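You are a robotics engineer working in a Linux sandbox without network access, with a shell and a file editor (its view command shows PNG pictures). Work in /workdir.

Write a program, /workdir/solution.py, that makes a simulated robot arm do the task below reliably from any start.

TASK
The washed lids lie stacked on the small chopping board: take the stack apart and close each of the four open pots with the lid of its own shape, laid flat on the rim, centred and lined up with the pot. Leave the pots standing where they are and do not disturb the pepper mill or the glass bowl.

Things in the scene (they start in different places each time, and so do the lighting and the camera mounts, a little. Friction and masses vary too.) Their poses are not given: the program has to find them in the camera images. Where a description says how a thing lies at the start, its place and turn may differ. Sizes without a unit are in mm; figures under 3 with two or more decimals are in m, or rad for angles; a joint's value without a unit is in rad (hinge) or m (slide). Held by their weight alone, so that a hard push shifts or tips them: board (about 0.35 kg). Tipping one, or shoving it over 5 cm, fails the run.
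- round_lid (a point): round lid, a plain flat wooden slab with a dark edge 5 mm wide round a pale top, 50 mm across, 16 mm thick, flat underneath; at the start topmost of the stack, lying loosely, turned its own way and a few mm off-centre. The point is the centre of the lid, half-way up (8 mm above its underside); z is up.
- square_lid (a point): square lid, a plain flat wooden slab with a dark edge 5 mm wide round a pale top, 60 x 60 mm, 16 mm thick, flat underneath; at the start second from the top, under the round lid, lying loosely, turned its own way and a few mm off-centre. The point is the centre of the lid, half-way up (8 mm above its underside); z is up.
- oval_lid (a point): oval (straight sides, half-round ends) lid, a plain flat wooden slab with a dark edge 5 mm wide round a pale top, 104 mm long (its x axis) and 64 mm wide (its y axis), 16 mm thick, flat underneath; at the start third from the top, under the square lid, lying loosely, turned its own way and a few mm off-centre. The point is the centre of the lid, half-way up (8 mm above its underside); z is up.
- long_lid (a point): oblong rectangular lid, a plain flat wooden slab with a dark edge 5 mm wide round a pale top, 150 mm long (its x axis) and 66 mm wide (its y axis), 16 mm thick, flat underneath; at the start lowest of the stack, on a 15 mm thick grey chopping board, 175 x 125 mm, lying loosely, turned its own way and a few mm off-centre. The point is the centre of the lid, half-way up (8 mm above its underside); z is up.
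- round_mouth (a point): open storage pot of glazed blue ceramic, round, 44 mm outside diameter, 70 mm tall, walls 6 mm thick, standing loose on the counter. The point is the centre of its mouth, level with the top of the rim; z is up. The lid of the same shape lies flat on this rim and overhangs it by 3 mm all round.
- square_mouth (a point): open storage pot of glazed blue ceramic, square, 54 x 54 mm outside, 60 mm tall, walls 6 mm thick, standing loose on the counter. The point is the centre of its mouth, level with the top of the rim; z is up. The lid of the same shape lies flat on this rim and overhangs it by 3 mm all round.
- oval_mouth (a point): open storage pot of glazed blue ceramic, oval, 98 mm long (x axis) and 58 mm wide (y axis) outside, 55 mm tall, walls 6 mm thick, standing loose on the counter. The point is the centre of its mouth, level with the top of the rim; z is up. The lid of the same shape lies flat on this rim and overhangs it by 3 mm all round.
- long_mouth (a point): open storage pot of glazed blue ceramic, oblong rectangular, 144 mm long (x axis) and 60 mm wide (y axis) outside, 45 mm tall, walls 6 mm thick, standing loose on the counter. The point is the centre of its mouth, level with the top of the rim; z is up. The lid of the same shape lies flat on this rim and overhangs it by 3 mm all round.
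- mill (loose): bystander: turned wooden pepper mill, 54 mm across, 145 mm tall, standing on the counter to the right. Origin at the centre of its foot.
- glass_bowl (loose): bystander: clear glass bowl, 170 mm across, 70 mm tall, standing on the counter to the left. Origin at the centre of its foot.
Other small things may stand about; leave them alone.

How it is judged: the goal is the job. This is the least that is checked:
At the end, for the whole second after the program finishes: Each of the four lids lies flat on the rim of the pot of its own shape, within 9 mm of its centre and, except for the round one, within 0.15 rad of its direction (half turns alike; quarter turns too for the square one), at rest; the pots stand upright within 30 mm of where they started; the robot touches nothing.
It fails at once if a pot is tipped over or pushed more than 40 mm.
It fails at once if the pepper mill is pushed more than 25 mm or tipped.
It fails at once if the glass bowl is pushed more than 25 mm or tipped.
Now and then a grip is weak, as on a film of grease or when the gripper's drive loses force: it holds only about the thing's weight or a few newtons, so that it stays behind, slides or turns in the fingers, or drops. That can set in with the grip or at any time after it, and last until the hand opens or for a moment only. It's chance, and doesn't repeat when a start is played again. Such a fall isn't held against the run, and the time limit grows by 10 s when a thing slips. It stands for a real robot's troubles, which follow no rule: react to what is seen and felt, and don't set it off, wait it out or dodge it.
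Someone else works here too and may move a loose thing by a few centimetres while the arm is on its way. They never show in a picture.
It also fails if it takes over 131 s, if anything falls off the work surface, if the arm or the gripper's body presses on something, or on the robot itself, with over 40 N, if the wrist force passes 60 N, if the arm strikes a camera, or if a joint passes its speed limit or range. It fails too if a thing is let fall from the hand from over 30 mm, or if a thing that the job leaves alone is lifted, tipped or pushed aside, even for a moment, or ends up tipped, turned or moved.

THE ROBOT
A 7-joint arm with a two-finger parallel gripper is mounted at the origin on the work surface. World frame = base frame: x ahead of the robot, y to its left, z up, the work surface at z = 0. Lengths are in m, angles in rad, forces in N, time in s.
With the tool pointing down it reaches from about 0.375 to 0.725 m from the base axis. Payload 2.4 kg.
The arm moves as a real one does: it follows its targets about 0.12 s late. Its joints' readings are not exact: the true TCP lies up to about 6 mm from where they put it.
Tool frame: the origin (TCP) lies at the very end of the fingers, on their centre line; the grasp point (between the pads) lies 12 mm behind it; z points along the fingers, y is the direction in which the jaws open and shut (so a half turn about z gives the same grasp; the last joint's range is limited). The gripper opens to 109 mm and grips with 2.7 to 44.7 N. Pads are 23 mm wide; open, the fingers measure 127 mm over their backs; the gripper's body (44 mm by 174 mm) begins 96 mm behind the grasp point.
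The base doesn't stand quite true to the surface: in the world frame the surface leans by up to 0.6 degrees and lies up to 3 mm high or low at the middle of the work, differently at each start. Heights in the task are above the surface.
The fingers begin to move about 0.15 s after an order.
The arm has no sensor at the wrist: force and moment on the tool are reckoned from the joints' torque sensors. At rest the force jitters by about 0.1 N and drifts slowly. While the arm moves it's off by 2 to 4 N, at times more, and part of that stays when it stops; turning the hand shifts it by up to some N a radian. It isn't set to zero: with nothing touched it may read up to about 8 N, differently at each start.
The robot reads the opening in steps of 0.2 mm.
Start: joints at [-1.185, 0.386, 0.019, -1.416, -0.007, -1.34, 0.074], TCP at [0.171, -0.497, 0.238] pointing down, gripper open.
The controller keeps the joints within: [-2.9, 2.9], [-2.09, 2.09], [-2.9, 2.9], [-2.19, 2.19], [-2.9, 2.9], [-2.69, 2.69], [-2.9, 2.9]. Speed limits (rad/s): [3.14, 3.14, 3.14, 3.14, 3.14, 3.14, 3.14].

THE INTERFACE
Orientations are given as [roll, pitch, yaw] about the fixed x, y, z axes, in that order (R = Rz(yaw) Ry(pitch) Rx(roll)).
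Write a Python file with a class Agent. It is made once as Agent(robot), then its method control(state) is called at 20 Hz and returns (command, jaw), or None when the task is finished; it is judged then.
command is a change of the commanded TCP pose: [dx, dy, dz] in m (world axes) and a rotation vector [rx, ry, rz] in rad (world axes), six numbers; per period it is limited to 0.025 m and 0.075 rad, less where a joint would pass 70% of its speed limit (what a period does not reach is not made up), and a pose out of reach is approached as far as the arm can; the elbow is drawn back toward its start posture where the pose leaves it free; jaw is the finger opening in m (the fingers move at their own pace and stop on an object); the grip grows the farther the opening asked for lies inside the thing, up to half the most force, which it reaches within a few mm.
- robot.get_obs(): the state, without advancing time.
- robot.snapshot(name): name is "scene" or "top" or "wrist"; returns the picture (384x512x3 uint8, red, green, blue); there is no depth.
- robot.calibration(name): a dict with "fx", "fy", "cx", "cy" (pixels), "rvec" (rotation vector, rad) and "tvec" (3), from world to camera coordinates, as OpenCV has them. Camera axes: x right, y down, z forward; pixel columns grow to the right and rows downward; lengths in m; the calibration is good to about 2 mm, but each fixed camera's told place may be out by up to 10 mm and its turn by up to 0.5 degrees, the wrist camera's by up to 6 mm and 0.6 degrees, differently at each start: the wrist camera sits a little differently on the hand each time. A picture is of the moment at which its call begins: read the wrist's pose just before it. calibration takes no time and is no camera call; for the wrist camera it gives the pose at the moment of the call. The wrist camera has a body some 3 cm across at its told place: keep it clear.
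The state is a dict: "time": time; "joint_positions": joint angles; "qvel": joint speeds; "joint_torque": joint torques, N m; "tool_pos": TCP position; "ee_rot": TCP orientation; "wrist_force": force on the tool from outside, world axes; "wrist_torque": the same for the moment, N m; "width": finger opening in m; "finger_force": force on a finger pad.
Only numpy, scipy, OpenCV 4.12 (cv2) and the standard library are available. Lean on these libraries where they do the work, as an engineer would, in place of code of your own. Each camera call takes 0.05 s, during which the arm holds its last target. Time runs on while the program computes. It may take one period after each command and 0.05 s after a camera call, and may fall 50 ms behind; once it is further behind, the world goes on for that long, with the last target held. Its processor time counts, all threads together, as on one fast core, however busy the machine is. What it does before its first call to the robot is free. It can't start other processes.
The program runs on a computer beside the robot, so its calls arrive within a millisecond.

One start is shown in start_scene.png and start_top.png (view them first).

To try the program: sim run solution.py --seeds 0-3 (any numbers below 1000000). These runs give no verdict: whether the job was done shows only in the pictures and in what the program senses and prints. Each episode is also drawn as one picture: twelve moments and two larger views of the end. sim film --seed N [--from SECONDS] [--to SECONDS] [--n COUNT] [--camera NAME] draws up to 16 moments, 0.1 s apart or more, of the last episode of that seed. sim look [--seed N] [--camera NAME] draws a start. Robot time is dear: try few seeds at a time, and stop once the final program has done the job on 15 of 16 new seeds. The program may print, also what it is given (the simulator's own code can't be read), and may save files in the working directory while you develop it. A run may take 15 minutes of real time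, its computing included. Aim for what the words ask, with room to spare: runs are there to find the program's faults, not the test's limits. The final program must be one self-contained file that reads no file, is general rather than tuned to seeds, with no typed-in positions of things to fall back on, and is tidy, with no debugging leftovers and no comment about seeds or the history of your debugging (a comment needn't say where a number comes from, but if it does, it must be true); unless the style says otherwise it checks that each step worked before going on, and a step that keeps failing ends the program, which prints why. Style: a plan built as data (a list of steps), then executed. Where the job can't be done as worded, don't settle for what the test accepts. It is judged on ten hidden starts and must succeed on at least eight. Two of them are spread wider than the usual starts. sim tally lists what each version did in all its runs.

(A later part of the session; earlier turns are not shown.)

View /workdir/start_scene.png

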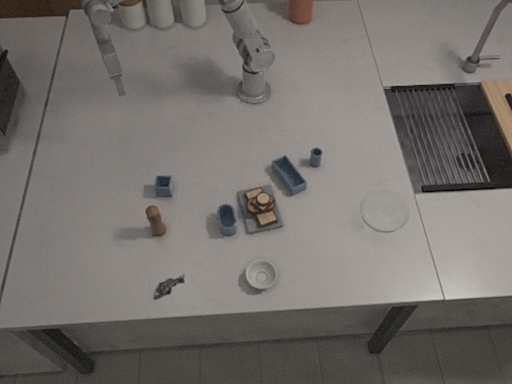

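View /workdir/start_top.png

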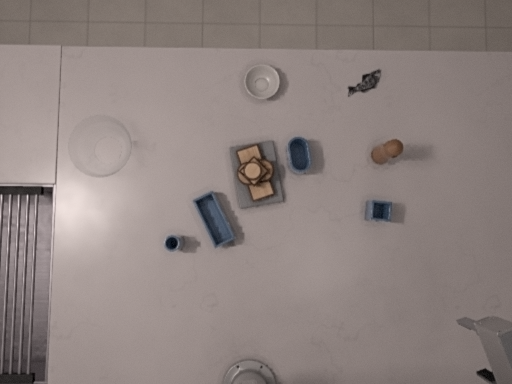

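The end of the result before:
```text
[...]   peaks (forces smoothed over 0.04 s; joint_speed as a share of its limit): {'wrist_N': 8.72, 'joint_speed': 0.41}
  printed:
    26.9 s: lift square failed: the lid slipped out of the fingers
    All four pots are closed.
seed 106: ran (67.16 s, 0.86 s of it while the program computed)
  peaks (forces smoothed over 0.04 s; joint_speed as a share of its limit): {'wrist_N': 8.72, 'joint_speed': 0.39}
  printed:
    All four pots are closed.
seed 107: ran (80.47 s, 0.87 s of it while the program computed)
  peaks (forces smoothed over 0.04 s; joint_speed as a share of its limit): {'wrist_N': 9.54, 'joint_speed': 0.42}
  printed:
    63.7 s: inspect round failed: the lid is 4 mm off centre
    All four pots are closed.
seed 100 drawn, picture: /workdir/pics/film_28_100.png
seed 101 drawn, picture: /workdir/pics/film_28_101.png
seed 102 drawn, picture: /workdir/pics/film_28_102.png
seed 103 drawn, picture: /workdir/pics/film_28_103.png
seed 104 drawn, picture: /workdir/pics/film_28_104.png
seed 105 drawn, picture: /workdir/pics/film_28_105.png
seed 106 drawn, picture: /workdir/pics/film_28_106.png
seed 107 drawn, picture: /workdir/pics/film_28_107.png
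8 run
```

```bash
cd /workdir; cat > dev/ends.py <<'E'
import sys,cv2,glob,numpy as np
I=[]
for f in sys.argv[1:]:
    im=cv2.imread(f); t=cv2.resize(im[675+70:675+370,600+80:600+520],None,fx=1.12,fy=1.12,interpolation=cv2.INTER_CUBIC); t=cv2.convertScaleAbs(t,alpha=1.35)
    w=cv2.convertScaleAbs(cv2.resize(im[675:,0:600],(t.shape[1],t.shape[0])),alpha=1.35)
    cv2.putText(t,f.split('_')[-1][:-4],(5,20),0,.7,(0,255,255),2); I+= [t,w]
cv2.imwrite('m.png',np.vstack([np.hstack(I[k:k+4]) for k in range(0,len(I),4)]))
E
python3 dev/ends.py pics/film_28_10?.png; sim tally | tail -8
```

View /workdir/m.png

```text
version 1, dev/probe.py: 2 runs, on seeds 1-2; peak wrist force 0 N, highest fall 0 mm, largest shift of a thing to be left alone 0 mm
version 2, dev/collect.py: 1 runs, on seeds 6; peak wrist force 15 N, highest fall 0 mm, largest shift of a thing to be left alone 0 mm
version 3, dev/dbg.py: 2 runs, on seeds 4,6; peak wrist force 10 N, highest fall 0 mm, largest shift of a thing to be left alone 0 mm
version 4, dev/dbg.py: 7 runs, on seeds 20-26; peak wrist force 11 N, highest fall 2 mm, largest shift of a thing to be left alone 2 mm
version 5, dev/inj.py: 4 runs, on seeds 40-43; peak wrist force 11 N, highest fall 93 mm, largest shift of a thing to be left alone 1 mm
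version 6, dev/inj.py: 2 runs, on seeds 5,13; peak wrist force 17 N, highest fall 0 mm, largest shift of a thing to be left alone 0 mm
version 7, dev/inj.py: 2 runs, on seeds 44-45; peak wrist force 17 N, highest fall 0 mm, largest shift of a thing to be left alone 124 mm
version 8, solution.py as it stands: 8 runs, on seeds 100-107; peak wrist force 12 N, highest fall 0 mm, largest shift of a thing to be left alone 0 mm
```

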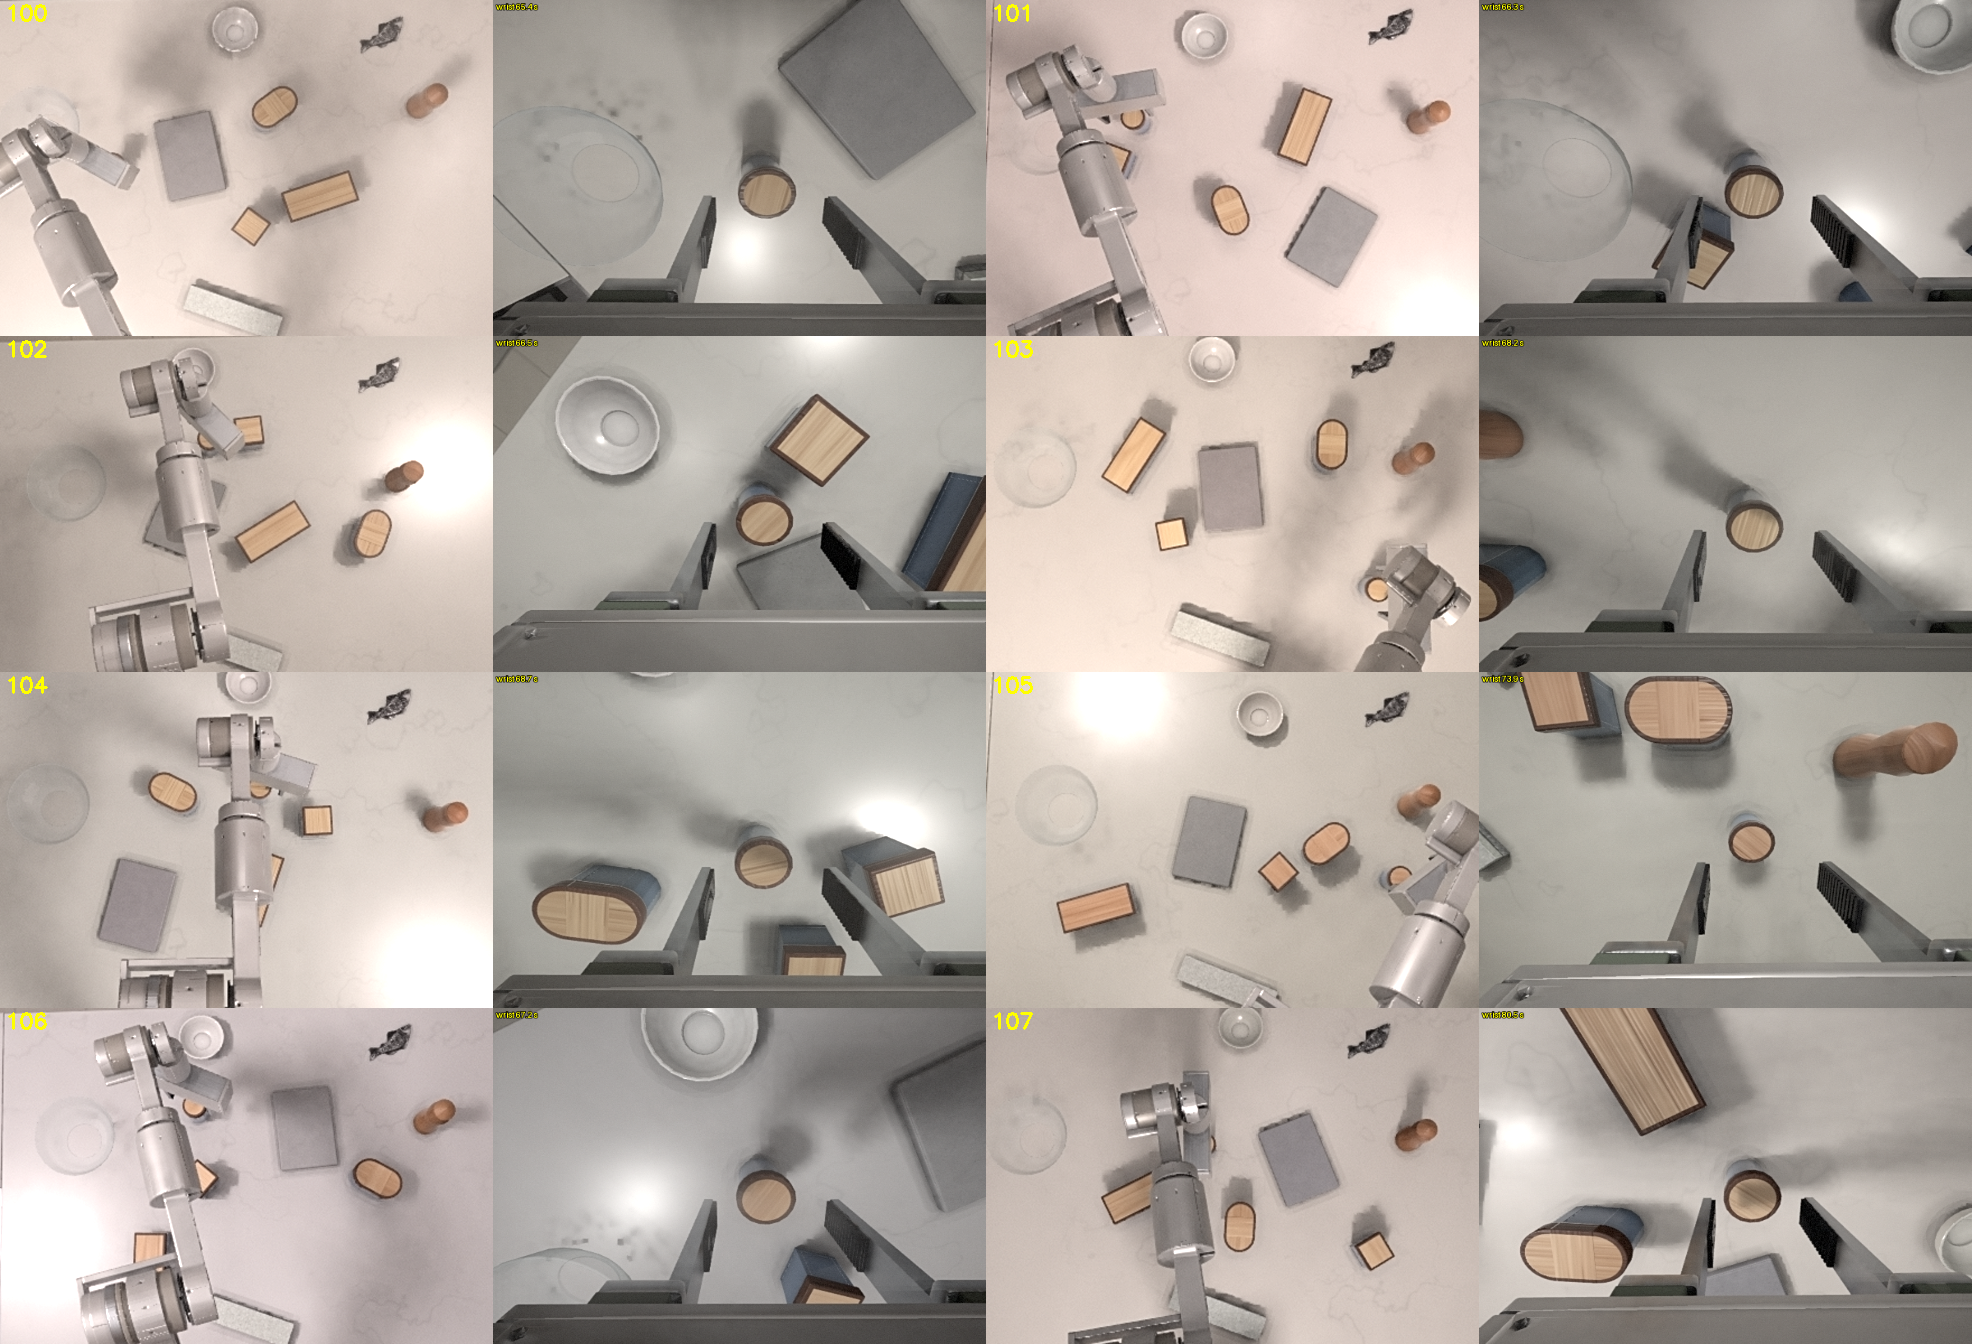

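```bash
cd /workdir; python3 - <<'E'
import pickle,cv2,numpy as np
I=[]
for tag,seed,v in (('941305903',44,20),('949973479',45,20),('76333262',26,12),('405926803',21,12),('895830189',24,12),('952221161',25,12)):
    L,_=pickle.load(open(f'data/r_{tag}.pkl','rb')); a=L[0]['im'][...,::-1]
    b=cv2.resize(cv2.imread(f'pics/film_{v}_{seed}.png')[675:,600:],(512,384),interpolation=cv2.INTER_AREA)
    I.append(np.hstack([a,b,cv2.convertScaleAbs(cv2.absdiff(a,b),alpha=4)])[20:340])
cv2.imwrite('m.png',np.vstack(I))
E
```

View /workdir/m.png

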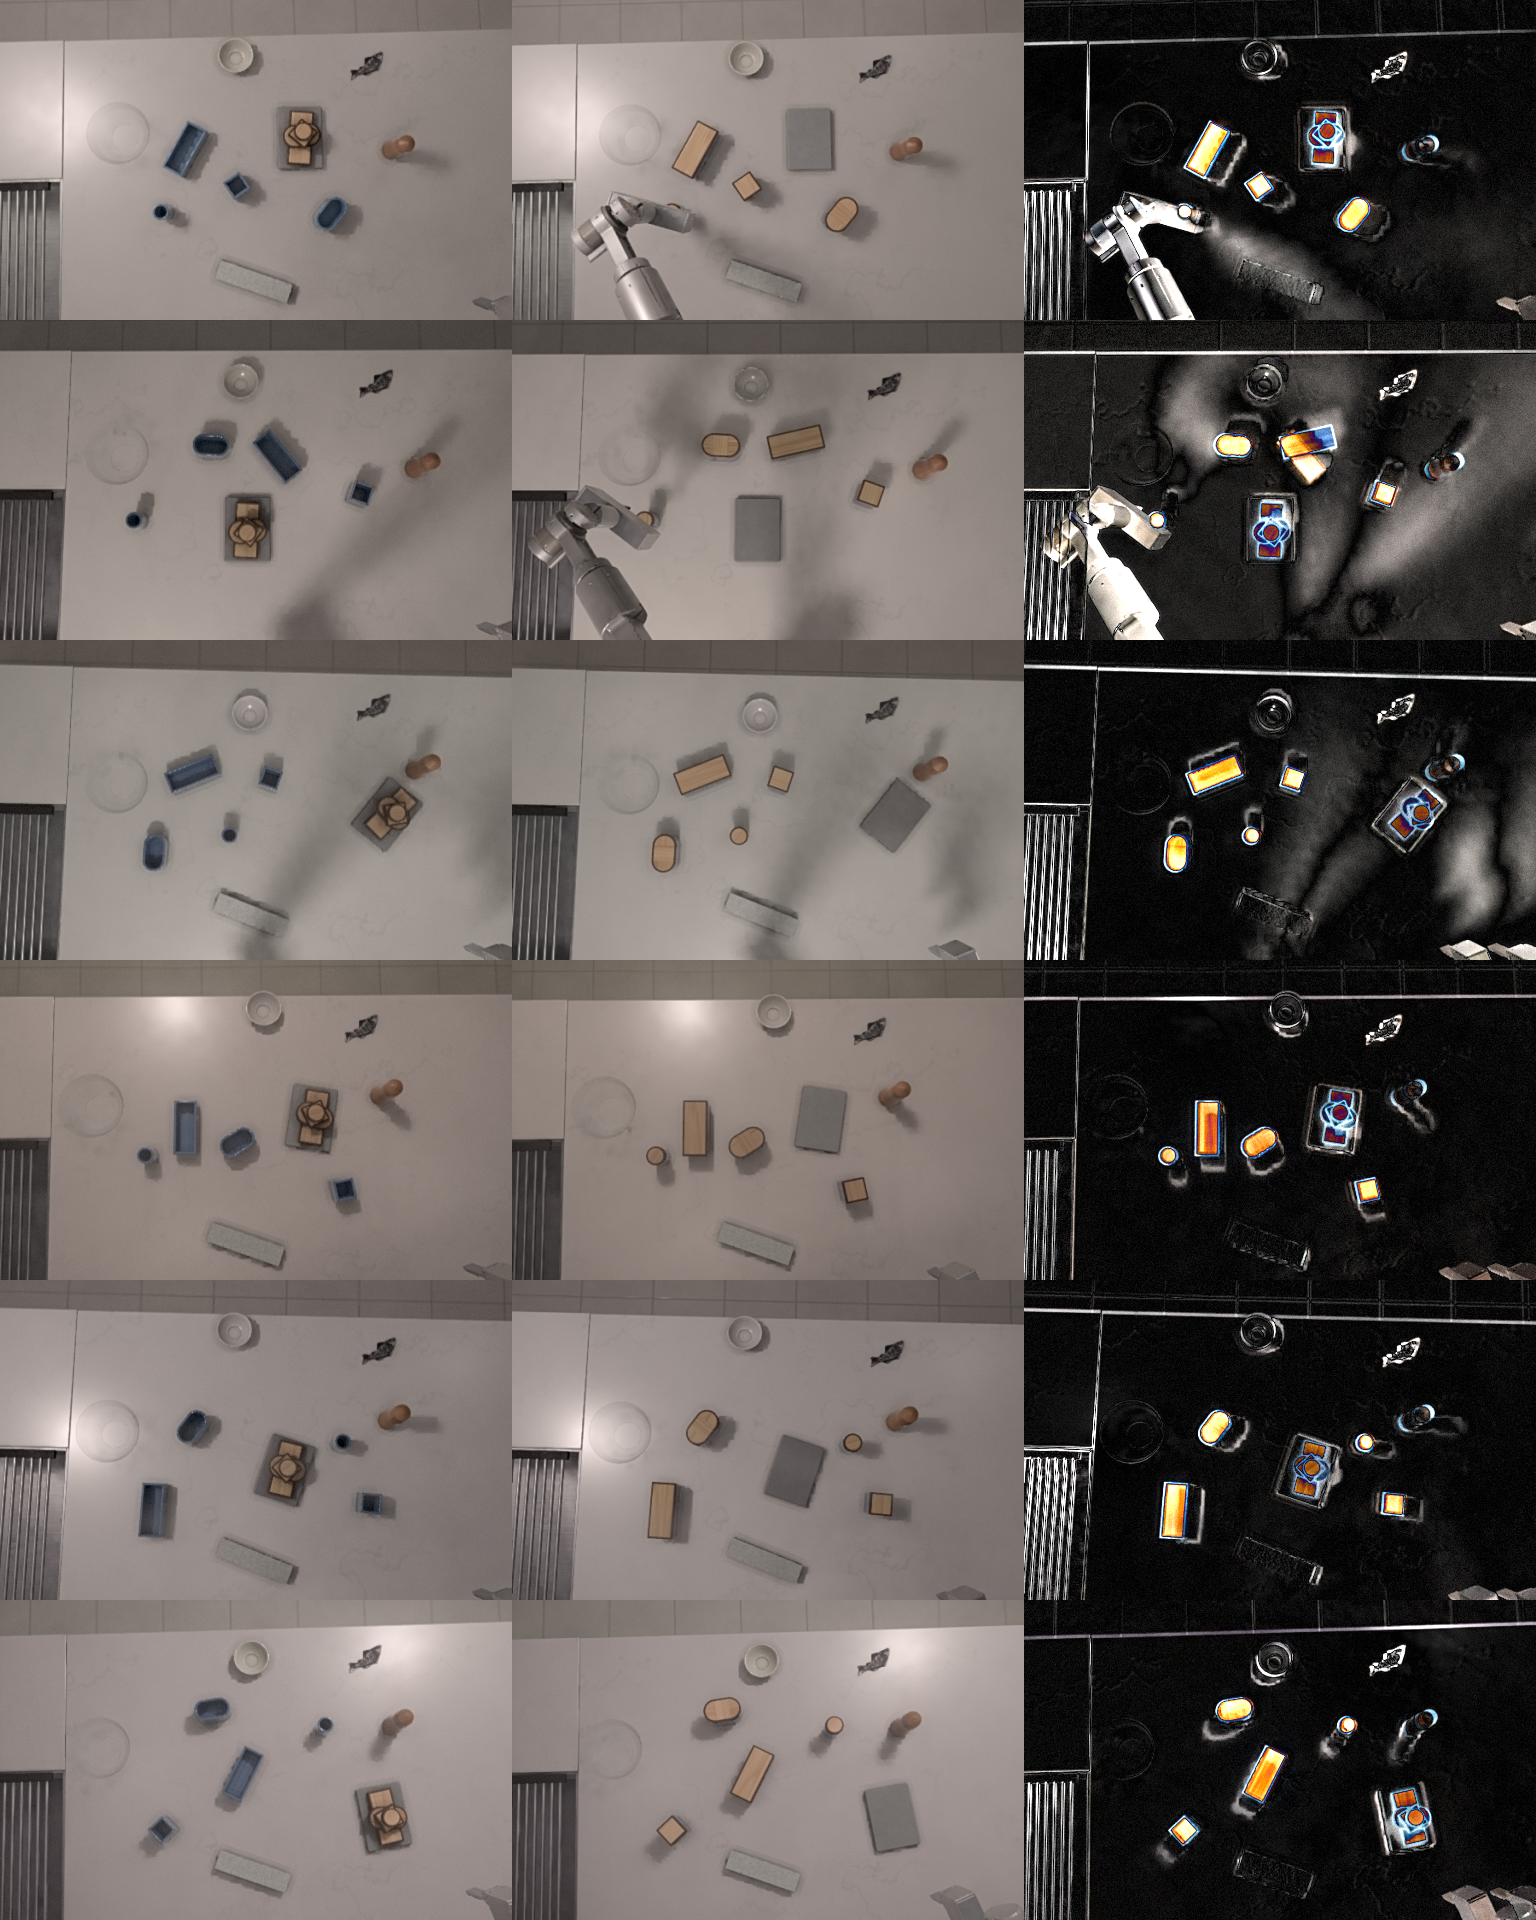

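```bash
cd /workdir; sim run solution.py --seeds 108-115 | grep -v drawn; python3 dev/ends.py $(ls pics/film_*_10[89].png pics/film_*_11[0-5].png); sim tally | tail -2
```

View /workdir/m.png

```text
seed 108: ran (72.88 s, 1.12 s of it while the program computed)
  peaks (forces smoothed over 0.04 s; joint_speed as a share of its limit): {'wrist_N': 11.59, 'joint_speed': 0.46}
  printed:
    24.9 s: lift square failed: the lid slipped out of the fingers
    All four pots are closed.
seed 109: ran (88.48 s, 1.38 s of it while the program computed)
  peaks (forces smoothed over 0.04 s; joint_speed as a share of its limit): {'wrist_N': 10.07, 'joint_speed': 0.48}
  printed:
    67.7 s: inspect square failed: the lid is 4 mm off centre
    All four pots are closed.
seed 110: ran (66.2 s, 0.9 s of it while the program computed)
  peaks (forces smoothed over 0.04 s; joint_speed as a share of its limit): {'wrist_N': 7.31, 'joint_speed': 0.38}
  printed:
    All four pots are closed.
seed 111: ran (64.85 s, 0.85 s of it while the program computed)
  peaks (forces smoothed over 0.04 s; joint_speed as a share of its limit): {'wrist_N': 11.2, 'joint_speed': 0.43}
  printed:
    All four pots are closed.
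seed 112: ran (65.58 s, 0.88 s of it while the program computed)
  peaks (forces smoothed over 0.04 s; joint_speed as a share of its limit): {'wrist_N': 9.36, 'joint_speed': 0.42}
  printed:
    All four pots are closed.
seed 113: ran (68.08 s, 0.88 s of it while the program computed)
  peaks (forces smoothed over 0.04 s; joint_speed as a share of its limit): {'wrist_N': 10.88, 'joint_speed': 0.4}
  printed:
    All four pots are closed.
seed 114: ran (76.98 s, 1.13 s of it while the program computed)
  peaks (forces smoothed over 0.04 s; joint_speed as a share of its limit): {'wrist_N': 10.43, 'joint_speed': 0.39}
  printed:
    25.8 s: lift square failed: the lid slipped out of the fingers
    All four pots are closed.
seed 115: ran (71.38 s, 1.23 s of it while the program computed)
  peaks (forces smoothed over 0.04 s; joint_speed as a share of its limit): {'wrist_N': 8.68, 'joint_speed': 0.43}
  printed:
    36.9 s: lift oval failed: the lid slipped out of the fingers
    All four pots are closed.
8 run
version 7, dev/inj.py: 2 runs, on seeds 44-45; peak wrist force 17 N, highest fall 0 mm, largest shift of a thing to be left alone 124 mm
version 8, solution.py as it stands: 16 runs, on seeds 100-115; peak wrist force 12 N, highest fall 13 mm, largest shift of a thing to be left alone 0 mm
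```

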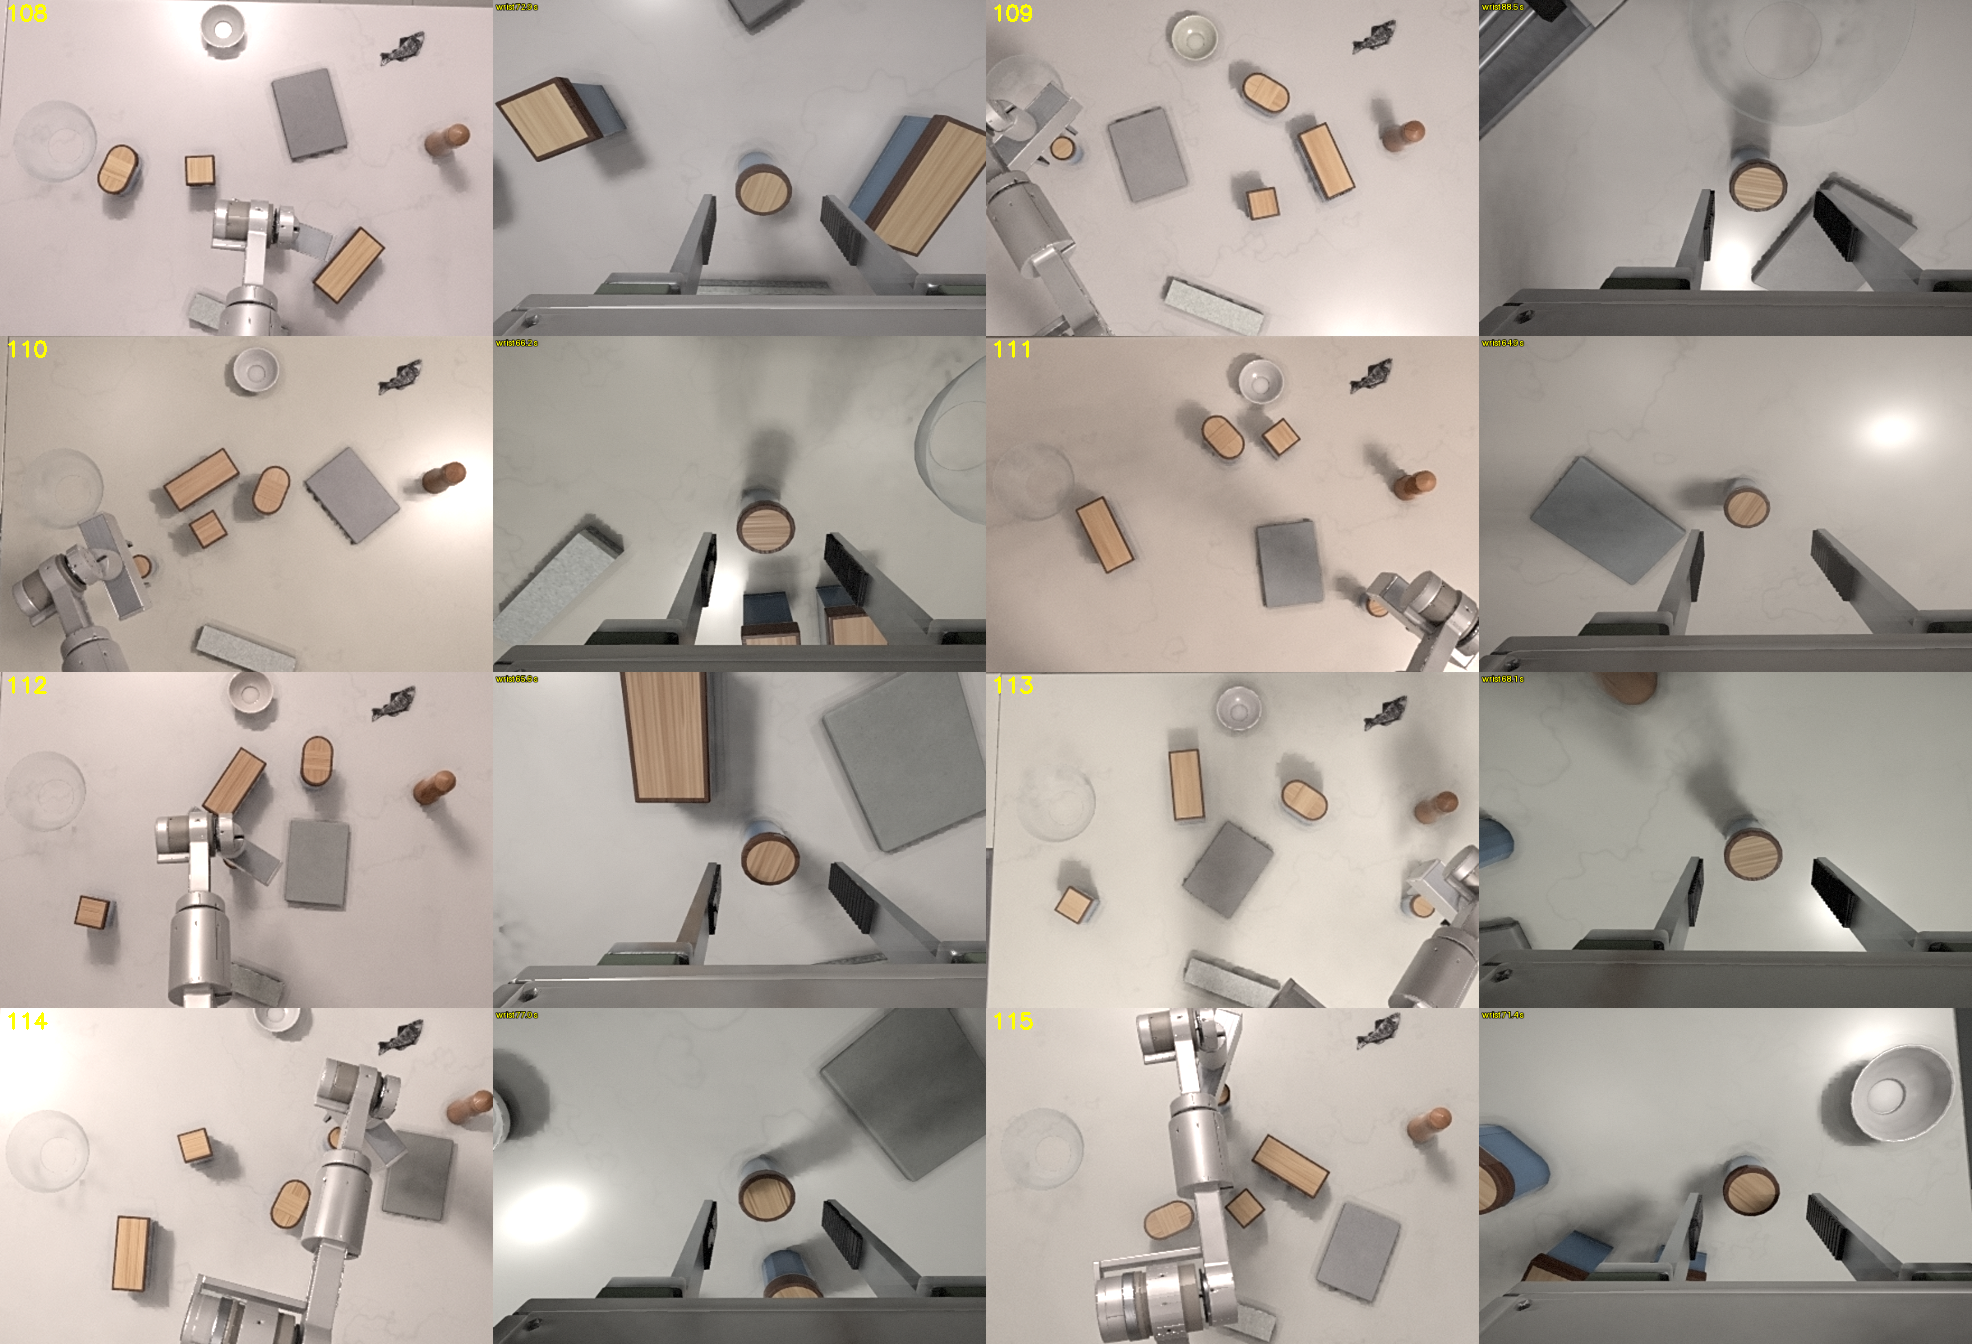

